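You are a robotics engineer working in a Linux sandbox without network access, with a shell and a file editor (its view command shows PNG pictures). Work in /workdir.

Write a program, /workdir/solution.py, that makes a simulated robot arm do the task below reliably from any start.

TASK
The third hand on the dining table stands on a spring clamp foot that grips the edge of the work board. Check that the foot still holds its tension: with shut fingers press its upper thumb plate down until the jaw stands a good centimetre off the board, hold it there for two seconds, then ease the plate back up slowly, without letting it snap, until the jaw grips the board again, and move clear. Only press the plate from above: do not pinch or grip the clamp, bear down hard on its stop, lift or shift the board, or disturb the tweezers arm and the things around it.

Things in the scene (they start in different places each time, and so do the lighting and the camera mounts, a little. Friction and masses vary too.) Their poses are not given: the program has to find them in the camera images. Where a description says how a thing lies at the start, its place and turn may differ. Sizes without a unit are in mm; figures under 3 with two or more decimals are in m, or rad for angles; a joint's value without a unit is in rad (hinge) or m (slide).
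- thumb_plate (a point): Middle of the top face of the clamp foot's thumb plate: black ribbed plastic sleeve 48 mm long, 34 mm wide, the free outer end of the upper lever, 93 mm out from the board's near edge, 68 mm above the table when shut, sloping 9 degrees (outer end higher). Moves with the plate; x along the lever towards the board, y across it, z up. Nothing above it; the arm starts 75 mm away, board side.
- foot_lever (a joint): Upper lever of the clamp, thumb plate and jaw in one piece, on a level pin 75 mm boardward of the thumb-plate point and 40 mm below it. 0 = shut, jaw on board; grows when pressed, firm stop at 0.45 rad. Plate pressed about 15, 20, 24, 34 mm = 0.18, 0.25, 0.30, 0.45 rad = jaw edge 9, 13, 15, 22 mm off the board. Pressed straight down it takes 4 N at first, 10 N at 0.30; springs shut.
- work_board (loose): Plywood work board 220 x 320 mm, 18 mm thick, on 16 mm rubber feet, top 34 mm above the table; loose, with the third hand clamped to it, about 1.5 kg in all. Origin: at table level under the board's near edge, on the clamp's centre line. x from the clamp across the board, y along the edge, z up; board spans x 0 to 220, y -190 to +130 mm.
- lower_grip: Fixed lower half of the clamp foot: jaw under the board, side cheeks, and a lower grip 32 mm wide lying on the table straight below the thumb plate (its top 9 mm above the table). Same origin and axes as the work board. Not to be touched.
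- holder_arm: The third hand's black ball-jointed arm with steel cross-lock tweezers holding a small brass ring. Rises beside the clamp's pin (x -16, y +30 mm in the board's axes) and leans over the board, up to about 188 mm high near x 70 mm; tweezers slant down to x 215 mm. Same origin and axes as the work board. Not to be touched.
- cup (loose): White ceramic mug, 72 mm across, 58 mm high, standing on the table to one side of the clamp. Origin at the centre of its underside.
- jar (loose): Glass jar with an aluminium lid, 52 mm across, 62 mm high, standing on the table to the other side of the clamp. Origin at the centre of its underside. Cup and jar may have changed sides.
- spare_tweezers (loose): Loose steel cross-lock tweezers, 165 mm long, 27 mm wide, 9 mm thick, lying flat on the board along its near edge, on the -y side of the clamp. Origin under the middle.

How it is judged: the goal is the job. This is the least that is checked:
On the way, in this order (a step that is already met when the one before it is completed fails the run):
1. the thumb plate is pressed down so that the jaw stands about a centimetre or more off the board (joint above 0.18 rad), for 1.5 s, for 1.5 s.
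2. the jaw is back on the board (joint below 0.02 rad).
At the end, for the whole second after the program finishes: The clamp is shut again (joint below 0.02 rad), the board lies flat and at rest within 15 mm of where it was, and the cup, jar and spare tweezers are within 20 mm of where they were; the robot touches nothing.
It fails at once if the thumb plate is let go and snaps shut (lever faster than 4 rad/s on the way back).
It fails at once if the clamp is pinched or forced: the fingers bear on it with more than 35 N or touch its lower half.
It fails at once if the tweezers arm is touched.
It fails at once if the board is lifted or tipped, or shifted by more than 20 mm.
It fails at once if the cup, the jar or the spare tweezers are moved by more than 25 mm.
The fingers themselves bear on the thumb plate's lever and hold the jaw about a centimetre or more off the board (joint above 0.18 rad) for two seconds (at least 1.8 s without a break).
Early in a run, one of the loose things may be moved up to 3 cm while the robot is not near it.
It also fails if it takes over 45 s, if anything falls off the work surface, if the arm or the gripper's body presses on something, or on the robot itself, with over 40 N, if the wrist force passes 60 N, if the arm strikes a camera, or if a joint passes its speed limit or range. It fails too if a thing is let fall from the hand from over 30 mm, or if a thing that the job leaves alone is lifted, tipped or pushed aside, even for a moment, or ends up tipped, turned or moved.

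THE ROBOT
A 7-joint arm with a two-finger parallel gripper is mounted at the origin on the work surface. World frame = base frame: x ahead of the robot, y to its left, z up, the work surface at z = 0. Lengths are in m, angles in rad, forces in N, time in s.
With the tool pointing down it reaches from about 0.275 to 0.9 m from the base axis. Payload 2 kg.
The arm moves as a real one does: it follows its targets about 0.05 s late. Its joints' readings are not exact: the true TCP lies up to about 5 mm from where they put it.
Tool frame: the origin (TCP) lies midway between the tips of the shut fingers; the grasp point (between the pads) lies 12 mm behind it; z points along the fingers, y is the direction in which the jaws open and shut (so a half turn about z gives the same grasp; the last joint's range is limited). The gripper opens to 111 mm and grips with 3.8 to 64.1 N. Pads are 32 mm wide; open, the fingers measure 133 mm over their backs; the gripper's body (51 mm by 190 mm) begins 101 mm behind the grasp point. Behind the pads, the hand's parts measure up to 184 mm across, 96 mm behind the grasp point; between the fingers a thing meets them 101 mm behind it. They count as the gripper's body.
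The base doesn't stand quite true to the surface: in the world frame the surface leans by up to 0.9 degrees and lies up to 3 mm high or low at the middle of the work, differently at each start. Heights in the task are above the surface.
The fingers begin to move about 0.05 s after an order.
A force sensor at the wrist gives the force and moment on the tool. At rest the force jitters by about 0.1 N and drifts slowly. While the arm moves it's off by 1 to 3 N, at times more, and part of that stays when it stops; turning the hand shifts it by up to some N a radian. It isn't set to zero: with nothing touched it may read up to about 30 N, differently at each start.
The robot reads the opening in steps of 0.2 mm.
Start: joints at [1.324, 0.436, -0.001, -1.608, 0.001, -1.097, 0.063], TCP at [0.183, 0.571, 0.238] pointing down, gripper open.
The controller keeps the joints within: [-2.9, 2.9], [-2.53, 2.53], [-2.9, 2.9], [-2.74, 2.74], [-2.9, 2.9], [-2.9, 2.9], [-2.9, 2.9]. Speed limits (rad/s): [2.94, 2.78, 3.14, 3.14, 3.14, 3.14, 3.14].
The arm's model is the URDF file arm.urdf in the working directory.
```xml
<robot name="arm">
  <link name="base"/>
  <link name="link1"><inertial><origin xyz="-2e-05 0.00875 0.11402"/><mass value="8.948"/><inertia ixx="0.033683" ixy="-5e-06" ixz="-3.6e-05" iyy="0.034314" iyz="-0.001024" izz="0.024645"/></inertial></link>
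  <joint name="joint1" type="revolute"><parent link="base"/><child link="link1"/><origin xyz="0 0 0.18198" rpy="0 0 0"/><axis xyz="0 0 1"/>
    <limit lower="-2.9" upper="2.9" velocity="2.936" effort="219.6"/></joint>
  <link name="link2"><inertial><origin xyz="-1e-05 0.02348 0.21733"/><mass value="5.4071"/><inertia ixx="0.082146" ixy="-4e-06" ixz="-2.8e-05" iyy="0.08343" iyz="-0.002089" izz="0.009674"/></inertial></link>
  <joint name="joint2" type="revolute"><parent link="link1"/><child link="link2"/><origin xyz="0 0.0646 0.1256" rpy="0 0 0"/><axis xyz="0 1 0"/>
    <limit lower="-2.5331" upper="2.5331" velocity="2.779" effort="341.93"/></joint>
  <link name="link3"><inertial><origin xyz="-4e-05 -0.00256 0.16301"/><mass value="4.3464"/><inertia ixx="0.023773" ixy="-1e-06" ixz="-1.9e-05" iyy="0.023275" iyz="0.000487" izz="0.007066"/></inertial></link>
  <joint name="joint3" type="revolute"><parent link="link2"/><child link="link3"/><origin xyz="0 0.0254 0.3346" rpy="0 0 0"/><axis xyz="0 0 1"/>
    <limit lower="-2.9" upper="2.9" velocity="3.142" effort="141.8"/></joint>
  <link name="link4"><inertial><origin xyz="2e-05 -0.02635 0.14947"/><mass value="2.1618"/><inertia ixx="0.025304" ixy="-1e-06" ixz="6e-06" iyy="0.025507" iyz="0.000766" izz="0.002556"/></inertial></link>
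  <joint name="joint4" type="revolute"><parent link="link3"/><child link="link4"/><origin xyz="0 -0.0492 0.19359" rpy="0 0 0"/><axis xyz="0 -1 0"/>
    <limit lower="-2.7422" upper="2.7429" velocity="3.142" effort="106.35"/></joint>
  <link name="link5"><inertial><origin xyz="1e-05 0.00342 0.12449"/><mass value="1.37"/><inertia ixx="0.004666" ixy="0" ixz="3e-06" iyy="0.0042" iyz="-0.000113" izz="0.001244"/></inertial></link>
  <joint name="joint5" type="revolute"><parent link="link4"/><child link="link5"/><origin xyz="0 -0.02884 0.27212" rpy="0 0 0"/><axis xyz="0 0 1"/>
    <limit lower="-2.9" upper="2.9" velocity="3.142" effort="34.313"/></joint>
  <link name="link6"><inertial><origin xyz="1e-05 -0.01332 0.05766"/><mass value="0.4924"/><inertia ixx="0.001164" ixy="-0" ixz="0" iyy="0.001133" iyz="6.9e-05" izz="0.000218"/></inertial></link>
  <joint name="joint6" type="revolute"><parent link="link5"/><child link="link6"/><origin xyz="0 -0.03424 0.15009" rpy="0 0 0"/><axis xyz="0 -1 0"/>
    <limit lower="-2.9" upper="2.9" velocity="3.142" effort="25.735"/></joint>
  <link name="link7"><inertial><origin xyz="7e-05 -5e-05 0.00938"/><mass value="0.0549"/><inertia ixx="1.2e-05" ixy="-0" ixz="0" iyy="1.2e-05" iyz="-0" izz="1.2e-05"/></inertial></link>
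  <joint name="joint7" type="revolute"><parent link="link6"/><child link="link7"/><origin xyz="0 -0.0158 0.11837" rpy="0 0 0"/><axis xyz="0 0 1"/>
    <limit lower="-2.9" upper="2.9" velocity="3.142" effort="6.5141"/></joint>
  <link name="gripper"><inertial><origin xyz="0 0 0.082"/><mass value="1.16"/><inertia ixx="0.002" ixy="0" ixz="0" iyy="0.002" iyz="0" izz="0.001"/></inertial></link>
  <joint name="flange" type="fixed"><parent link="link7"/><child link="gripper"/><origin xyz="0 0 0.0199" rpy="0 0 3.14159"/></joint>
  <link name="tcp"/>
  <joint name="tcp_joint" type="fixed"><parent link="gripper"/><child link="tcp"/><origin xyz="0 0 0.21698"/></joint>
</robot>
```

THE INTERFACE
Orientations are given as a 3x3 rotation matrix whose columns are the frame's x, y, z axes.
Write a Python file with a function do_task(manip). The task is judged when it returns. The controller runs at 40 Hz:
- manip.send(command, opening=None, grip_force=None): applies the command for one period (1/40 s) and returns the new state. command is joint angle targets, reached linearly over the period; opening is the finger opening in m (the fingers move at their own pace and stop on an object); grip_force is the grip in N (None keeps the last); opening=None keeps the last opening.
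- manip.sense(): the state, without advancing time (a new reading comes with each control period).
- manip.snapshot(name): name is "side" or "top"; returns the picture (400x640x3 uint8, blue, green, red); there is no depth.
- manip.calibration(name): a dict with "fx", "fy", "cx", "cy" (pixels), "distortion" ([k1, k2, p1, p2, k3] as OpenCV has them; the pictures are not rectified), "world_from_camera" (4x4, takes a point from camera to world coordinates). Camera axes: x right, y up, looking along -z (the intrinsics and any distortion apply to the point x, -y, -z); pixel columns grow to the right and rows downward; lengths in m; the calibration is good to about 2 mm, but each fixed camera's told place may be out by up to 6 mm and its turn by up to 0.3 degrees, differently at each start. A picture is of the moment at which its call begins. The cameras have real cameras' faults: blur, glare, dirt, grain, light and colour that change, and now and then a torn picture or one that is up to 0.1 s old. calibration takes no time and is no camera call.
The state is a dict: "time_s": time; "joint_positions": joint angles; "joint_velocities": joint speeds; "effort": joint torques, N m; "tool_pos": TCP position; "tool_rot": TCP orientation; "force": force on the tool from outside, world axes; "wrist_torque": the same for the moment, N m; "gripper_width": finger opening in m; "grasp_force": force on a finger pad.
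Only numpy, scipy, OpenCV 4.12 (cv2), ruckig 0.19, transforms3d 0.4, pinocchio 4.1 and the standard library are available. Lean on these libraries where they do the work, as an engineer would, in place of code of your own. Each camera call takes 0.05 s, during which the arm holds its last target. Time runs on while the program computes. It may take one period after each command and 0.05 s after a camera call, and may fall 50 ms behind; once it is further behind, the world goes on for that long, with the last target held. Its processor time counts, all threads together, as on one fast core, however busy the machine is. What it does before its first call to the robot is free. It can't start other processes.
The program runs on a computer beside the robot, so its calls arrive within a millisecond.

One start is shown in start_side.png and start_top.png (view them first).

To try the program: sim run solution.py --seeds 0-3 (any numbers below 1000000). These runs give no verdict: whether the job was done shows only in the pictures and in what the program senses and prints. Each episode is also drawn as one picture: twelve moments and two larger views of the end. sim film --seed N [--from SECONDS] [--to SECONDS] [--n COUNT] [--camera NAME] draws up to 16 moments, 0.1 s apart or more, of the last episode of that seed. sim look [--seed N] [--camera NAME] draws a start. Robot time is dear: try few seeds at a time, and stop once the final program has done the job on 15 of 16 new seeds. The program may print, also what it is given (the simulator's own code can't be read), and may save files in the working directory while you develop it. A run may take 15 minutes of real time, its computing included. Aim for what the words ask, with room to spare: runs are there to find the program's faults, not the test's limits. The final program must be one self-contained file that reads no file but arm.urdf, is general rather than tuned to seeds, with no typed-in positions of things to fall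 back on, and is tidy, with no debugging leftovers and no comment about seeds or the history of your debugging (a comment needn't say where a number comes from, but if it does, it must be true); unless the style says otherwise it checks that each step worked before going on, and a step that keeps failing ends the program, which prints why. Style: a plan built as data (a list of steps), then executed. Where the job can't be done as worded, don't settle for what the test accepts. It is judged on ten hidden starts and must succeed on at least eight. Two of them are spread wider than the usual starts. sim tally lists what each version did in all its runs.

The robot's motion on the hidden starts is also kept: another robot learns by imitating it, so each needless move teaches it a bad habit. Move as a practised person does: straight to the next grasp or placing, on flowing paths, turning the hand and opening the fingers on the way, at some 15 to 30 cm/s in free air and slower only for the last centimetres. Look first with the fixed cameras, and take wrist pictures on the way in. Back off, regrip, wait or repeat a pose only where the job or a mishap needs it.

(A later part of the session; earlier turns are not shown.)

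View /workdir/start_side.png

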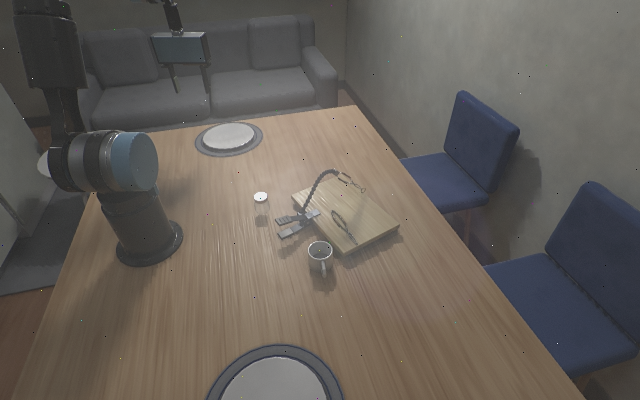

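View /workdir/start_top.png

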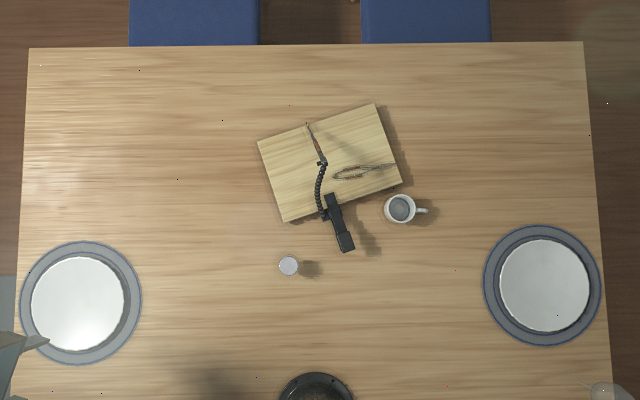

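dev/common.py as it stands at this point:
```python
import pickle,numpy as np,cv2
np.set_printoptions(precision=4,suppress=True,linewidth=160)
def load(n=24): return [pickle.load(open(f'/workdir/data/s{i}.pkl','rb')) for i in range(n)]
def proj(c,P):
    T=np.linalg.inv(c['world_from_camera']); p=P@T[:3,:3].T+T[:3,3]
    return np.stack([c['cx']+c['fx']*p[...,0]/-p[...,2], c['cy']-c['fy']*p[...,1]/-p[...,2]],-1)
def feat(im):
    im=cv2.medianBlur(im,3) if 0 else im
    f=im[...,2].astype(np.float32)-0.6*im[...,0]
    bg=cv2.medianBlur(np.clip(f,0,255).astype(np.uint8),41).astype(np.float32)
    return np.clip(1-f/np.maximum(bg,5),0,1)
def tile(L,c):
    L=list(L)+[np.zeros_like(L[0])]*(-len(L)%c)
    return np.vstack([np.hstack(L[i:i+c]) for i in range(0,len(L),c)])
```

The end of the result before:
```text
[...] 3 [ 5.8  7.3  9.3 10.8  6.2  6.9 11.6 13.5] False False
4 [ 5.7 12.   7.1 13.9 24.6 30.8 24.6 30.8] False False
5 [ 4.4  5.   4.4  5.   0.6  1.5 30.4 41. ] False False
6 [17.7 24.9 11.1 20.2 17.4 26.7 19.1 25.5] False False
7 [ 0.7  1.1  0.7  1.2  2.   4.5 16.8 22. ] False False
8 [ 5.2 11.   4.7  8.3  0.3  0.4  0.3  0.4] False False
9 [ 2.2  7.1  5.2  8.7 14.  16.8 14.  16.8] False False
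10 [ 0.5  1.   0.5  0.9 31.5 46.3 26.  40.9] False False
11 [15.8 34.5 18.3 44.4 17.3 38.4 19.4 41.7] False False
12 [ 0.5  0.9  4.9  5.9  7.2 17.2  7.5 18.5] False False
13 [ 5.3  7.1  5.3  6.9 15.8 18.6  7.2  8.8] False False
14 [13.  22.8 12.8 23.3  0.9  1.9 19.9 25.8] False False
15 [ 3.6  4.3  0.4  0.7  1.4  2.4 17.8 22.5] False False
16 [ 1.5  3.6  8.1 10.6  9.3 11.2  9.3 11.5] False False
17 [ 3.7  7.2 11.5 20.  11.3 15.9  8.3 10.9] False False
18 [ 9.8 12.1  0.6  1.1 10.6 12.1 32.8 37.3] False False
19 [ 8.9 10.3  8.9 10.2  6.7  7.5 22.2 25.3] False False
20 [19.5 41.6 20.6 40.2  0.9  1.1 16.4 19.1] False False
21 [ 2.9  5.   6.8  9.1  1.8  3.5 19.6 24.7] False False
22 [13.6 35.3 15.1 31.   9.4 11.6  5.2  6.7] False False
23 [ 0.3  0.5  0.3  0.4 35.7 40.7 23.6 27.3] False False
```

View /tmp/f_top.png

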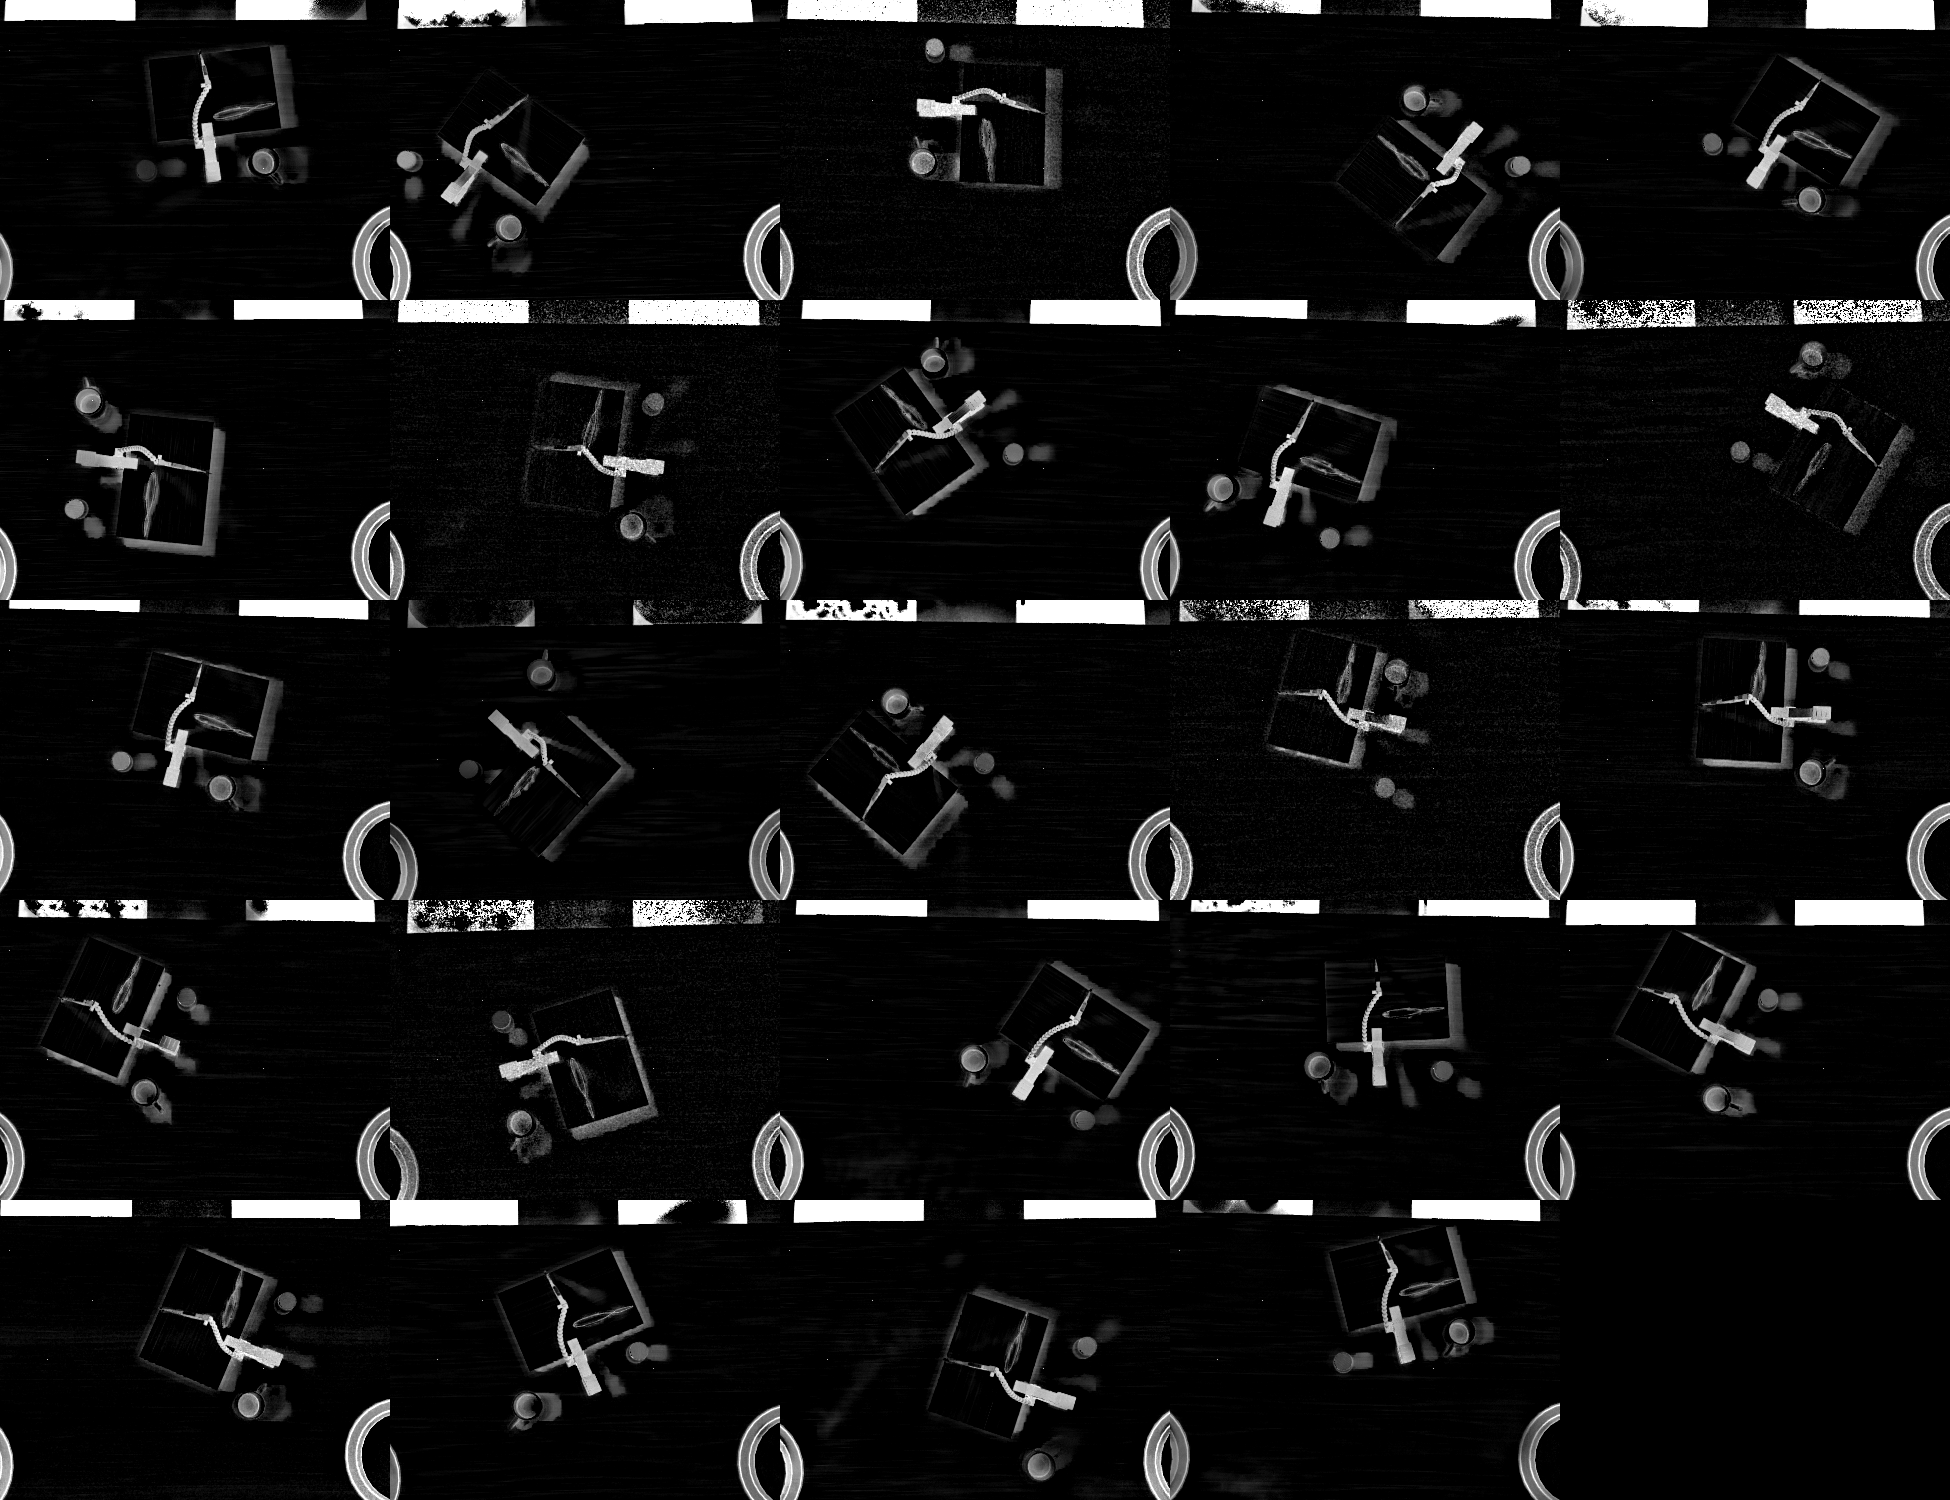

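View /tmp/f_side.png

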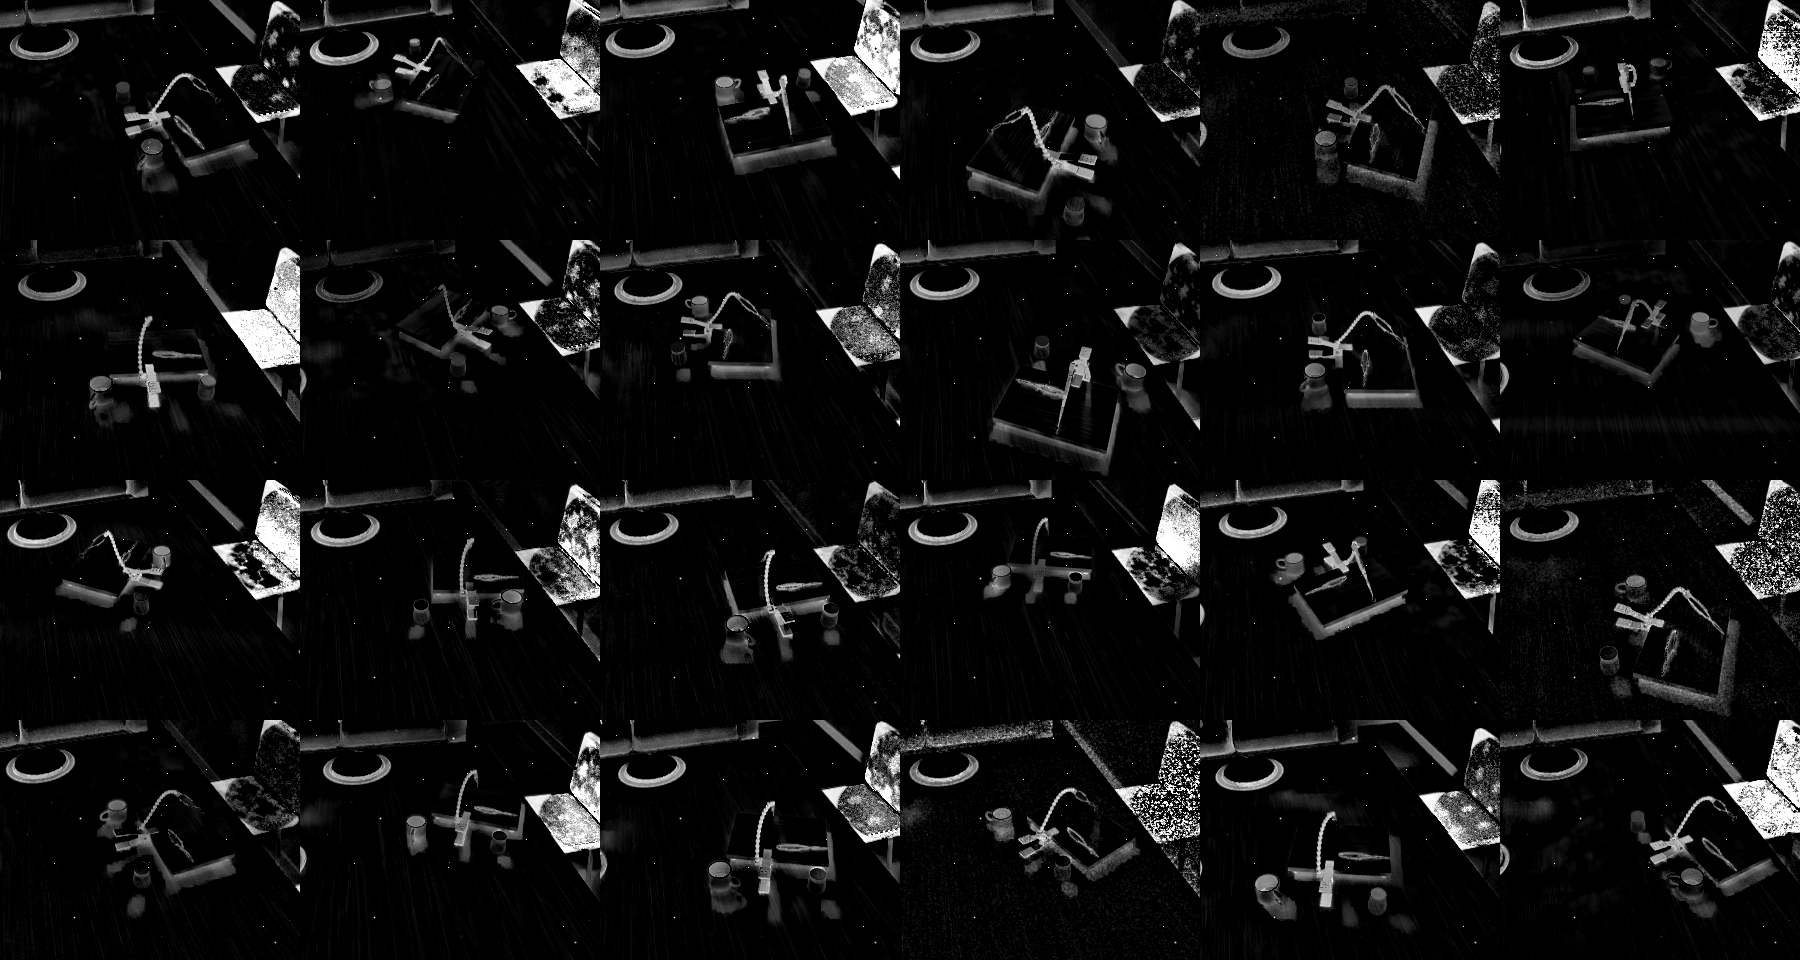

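```bash
cd /workdir/dev; cat > fit0.py <<'E'
from common import *
from scipy.optimize import minimize
D=load()
def W(p,P):
    c,s=np.cos(p[2]),np.sin(p[2]); return P@np.array([[c,s,0],[-s,c,0],[0,0,1]])+[p[0],p[1],p[3] if len(p)>3 else 0]
def samp(f,uv):
    uv=uv.astype(np.float32); sh=uv.shape[:-1]; uv=uv.reshape(-1,2); n=len(uv); uv=np.vstack([uv,np.zeros((-n%1000,2),np.float32)]).reshape(-1,1000,2)
    return cv2.remap(f,uv[...,0],uv[...,1],cv2.INTER_LINEAR).ravel()[:n].reshape(sh)
def feat2(im):
    im=im.astype(np.float32)
    f=im[...,2]-0.8*im[...,0]
    bg=cv2.medianBlur(np.clip(f,0,255).astype(np.uint8),41).astype(np.float32)
    return np.clip(1-f/np.maximum(bg,5),0,1)
if __name__=='__main__':
  xs=np.arange(-110,26,12.); zs=np.interp(xs,[-117,-69,30],[72,64,40])
  ins=np.array([(x,y,z) for x,z in zip(xs,zs) for y in(-7,7)])/1e3
  out=np.array([(x,y,z) for x,z in zip(xs,zs) for y in(-30,30)]+[(-130,0,70)]*3+[(42,0,40)]*3)/1e3
  arm=np.array([(x,np.interp(x,[0,30,70,215],[30,25,0,0]),np.interp(x,[-16,10,70,215],[50,130,188,70])) for x in range(0,180,10)])/1e3
  poses=[];tiles=[]
  for d in D:
    c=d['cal']['top']; im=np.mean(d['top'],0).astype(np.uint8); f=cv2.GaussianBlur(feat2(im),(0,0),1.2)
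    X,Y=np.meshgrid(np.arange(.3,.8,.006),np.arange(-.35,.35,.006)); G=np.stack([X.ravel(),Y.ravel(),0*X.ravel()+.05],1)
    G=G[samp(f,proj(c,G))>.4]; G[:,2]=0
    best=(-9,)
    for a in np.arange(0,6.28,.06):
        s=[samp(f,proj(c,G[:,None]+W([0,0,a],P)[None])).mean(1) for P in(ins,out,arm)]
        s=s[0]-s[1]+.3*s[2]; i=s.argmax()
        if s[i]>best[0]: best=(s[i],G[i,0],G[i,1],a)
    p=np.array(best[1:])
    # board edges
    g=cv2.GaussianBlur(im.astype(np.float32),(0,0),.8); gm=np.sqrt((cv2.Sobel(g,-1,1,0)**2+cv2.Sobel(g,-1,0,1)**2).sum(2)); gm=np.sqrt(gm)
    E=np.array([(x,y,34) for x in(0,220) for y in range(-190,131,4)]+[(x,y,34) for y in(-190,130) for x in range(0,221,4)])/1e3
    cost=lambda p:-samp(gm,proj(c,W(p,E))).mean()
    cand=[p+[dx,dy,da] for dx in np.arange(-.009,.01,.003) for dy in np.arange(-.009,.01,.003) for da in np.arange(-.08,.081,.015)]
    q=min(cand,key=cost); q=minimize(cost,q,method='Nelder-Mead',options=dict(initial_simplex=q+np.vstack([np.zeros(3),np.diag([.002,.002,.01])]))).x
    poses.append(q); print(round(best[0],2),p,q-p)
    u,v=np.meshgrid(np.arange(-140,240),np.arange(150,-210,-1)); uv=proj(c,W(q,np.stack([u,v,0*u+34],-1)/1e3)).astype(np.float32)
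    t=cv2.remap(im,uv[...,0],uv[...,1],cv2.INTER_CUBIC); cv2.rectangle(t,(140,20),(360,340),(0,0,255)); tiles.append(t)
  np.save('poses0.npy',poses); cv2.imwrite('/tmp/r.png',tile(tiles,6))
E
python3 fit0.py
```

View /tmp/r.png

```text
0.88 [ 0.63  -0.062  0.12 ] [-0.0007 -0.0015 -0.0138]
0.91 [0.558 0.262 5.64 ] [0.0026 0.0044 0.0071]
0.94 [ 0.696 -0.002  4.68 ] [0.0075 0.0082 0.0082]
0.93 [ 0.546 -0.218  2.46 ] [0.0013 0.0005 0.0217]
0.83 [ 0.606 -0.068  5.7  ] [-0.0059  0.0052  0.027 ]
0.86 [0.552 0.148 4.56 ] [0.0004 0.0065 0.0347]
0.87 [ 0.564 -0.11   1.44 ] [ 0.0017 -0.0025  0.0104]
0.76 [0.642 0.076 2.16 ] [ 0.013  -0.0037  0.0659]
0.88 [0.51 0.16 6.  ] [-0.0038  0.0044  0.0043]
0.9 [ 0.666 -0.158  4.2  ] [ 0.0019  0.0001 -0.054 ]
0.9 [0.588 0.004 6.06 ] [-0.0009  0.0024  0.0029]
0.73 [0.594 0.142 3.96 ] [0.0067 0.0041 0.0011]
0.85 [0.57  0.112 2.4  ] [0.0059 0.0034 0.0531]
0.76 [ 0.678 -0.002  1.26 ] [ 0.0019 -0.0045  0.0576]
0.8 [ 0.66  -0.086  1.5  ] [ 0.0083 -0.011   0.0396]
0.63 [0.618 0.148 1.14 ] [0.0061 0.001  0.052 ]
0.87 [0.576 0.082 4.98 ] [0.0018 0.0074 0.0121]
0.92 [ 0.558 -0.17   5.7  ] [-0.0032 -0.0001  0.0103]
0.8 [ 0.594 -0.038  0.06 ] [0.0016 0.0021 0.0029]
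0.77 [0.654 0.082 1.08 ] [ 0.005  -0.0005  0.019 ]
0.94 [ 0.594 -0.152  1.14 ] [0.0002 0.0018 0.0276]
0.83 [ 0.606 -0.008  0.36 ] [-0.0037 -0.0047  0.0241]
0.83 [ 0.486 -0.134  1.2  ] [-0.0014 -0.0052  0.0356]
0.7 [ 0.66  -0.104  0.24 ] [-0.0016 -0.0038  0.0193]
```

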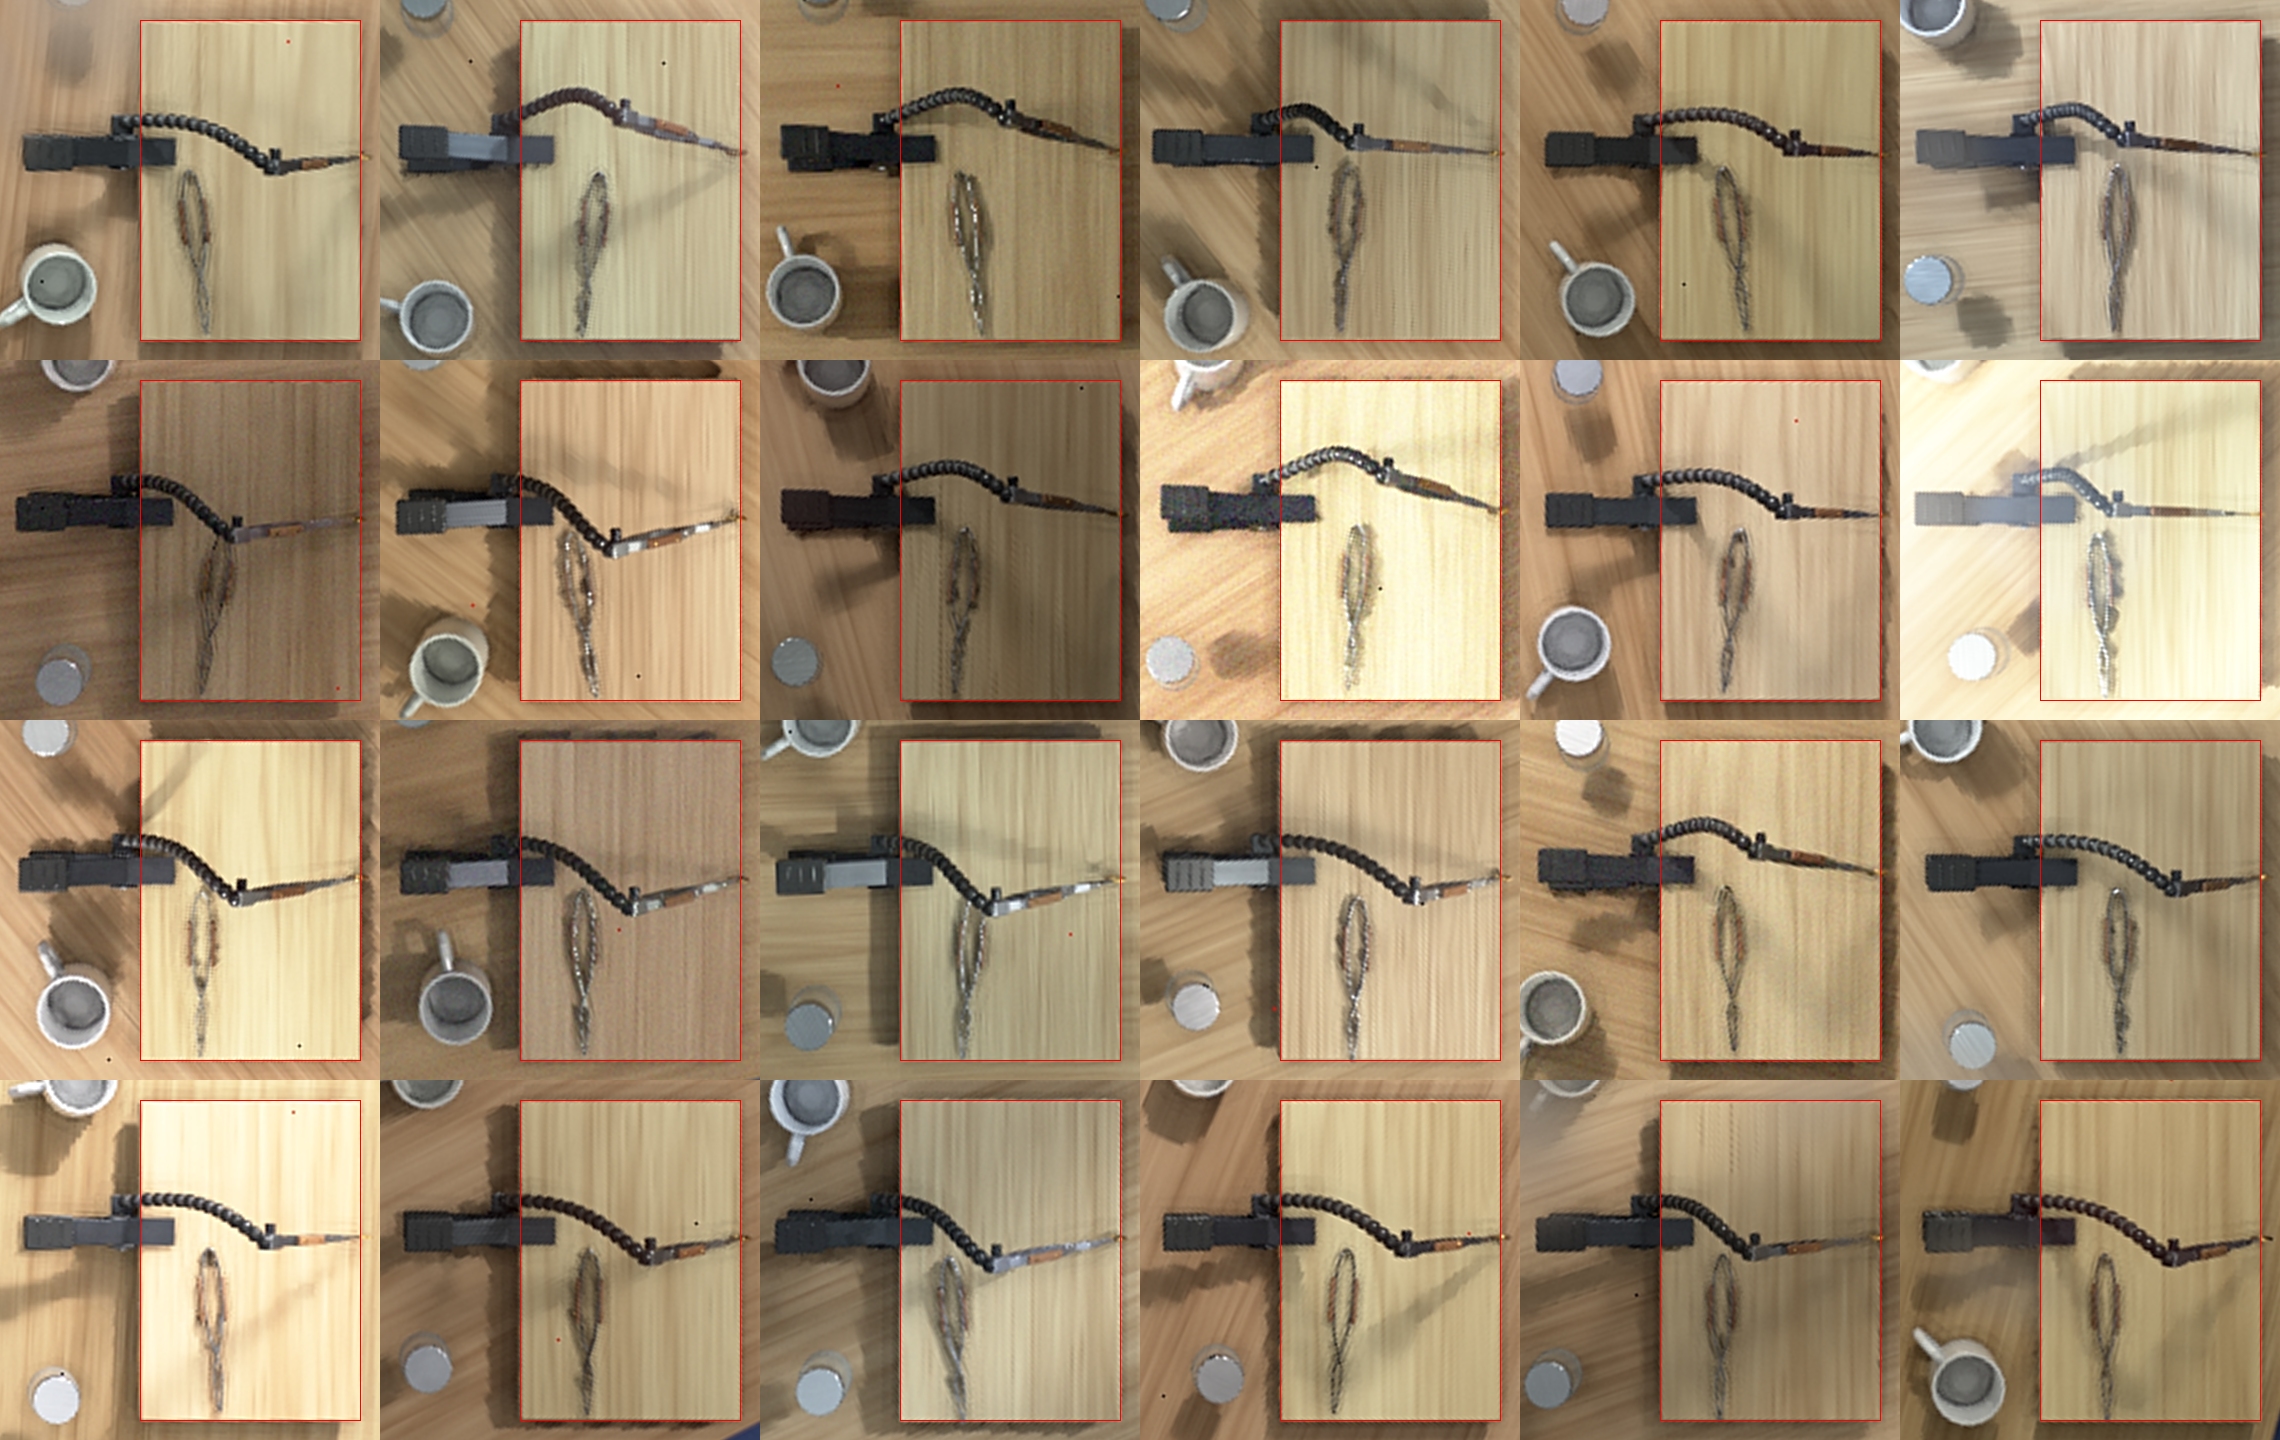

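```bash
cd /workdir/dev; cat > carve.py <<'E'
from fit0 import *
P0=np.load('poses0.npy'); PS=[]
E=np.array([(x,y,34) for x in(0,220) for y in range(-190,131,4)]+[(x,y,34) for y in(-190,130) for x in range(0,221,4)])/1e3
X,Y,Z=np.meshgrid(np.arange(-130,240,2),np.arange(-40,60,2),np.arange(0,210,2),indexing='ij'); V=np.stack([X,Y,Z],-1)/1e3
acc={'top':0,'side':0}
for d,p in zip(D,P0):
    c=d['cal']['side']; im=np.mean(d['side'],0).astype(np.uint8)
    g=cv2.GaussianBlur(im.astype(np.float32),(0,0),.7); gm=np.sqrt(np.sqrt((cv2.Sobel(g,-1,1,0)**2+cv2.Sobel(g,-1,0,1)**2).sum(2)))
    cost=lambda q:-samp(gm,proj(c,W([q[0],q[1],p[2]],E))).mean()
    q=min([p[:2]+[dx,dy] for dx in np.arange(-.02,.02,.001) for dy in np.arange(-.02,.02,.001)],key=cost)
    print(np.round((q-p[:2])*1e3,1),end=' '); q=np.r_[q,p[2]]; PS.append(q)
    acc['side']+=samp(feat2(im),proj(c,W(q,V)))/24
    acc['top']+=samp(feat2(np.mean(d['top'],0).astype(np.uint8)),proj(d['cal']['top'],W(p,V)))/24
A=np.minimum(acc['top'],acc['side']*1.25); np.save('A.npy',A); np.save('poses0s.npy',PS)
def show(M,x0,y0):
    M=cv2.cvtColor(cv2.resize((np.clip(M.T[::-1],0,1)**1.5*255).astype(np.uint8),None,fx=8,fy=8,interpolation=cv2.INTER_CUBIC),8)
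    for x in range(-120,240,20): u=(x-x0)*4+4; cv2.line(M,(u,0),(u,2000),(0,90,0)); cv2.putText(M,str(x),(u,12),0,.4,(0,255,255))
    for y in range(y0,210,20): v=M.shape[0]-((y-y0)*4+4); cv2.line(M,(0,v),(2000,v),(0,90,0)); cv2.putText(M,str(y),(0,v),0,.4,(0,255,255))
    return M
cv2.imwrite('/tmp/c.png',np.vstack([show(A.max(1),-130,0),show(A.max(2),-130,-40),show(acc['side'][:,20,:45]*1.25,-130,0)]))
for z in range(50,190,10):
    S=cv2.GaussianBlur(A[40:105,:,z//2].astype(np.float32),(0,0),1.5); 
    if z<80: S[:,:30]=0
    i,j=np.unravel_index(S.argmax(),S.shape); print(z,-130+2*(i+40),-40+2*j,S.max())
E
python3 carve.py
```

View /tmp/c.png

```text
[-8. -3.] [  6. -18.] [-2.  3.] [ 0. -3.] [3. 0.] [-1.  0.] [5. 7.] [-3.  7.] [-3. -7.] [-11.   0.] [-1.  8.] [7. 1.] [-9. -1.] [-9. -4.] [ 0. -8.] [-2. -8.] [4. 5.] [  5. -10.] [1. 8.] [ 0. -1.] [1. 2.] [-11. -12.] [-1.  3.] [-7.  6.] 50 -4 30 0.67942154
60 4 30 0.6833278
70 12 32 0.7035809
80 20 32 0.70291084
90 26 32 0.6647988
100 30 30 0.6905773
110 36 30 0.71685666
120 42 28 0.6731979
130 44 28 0.68337744
140 48 26 0.701083
150 54 22 0.7155802
160 60 18 0.72417855
170 66 14 0.7418008
180 78 6 0.7772704
```

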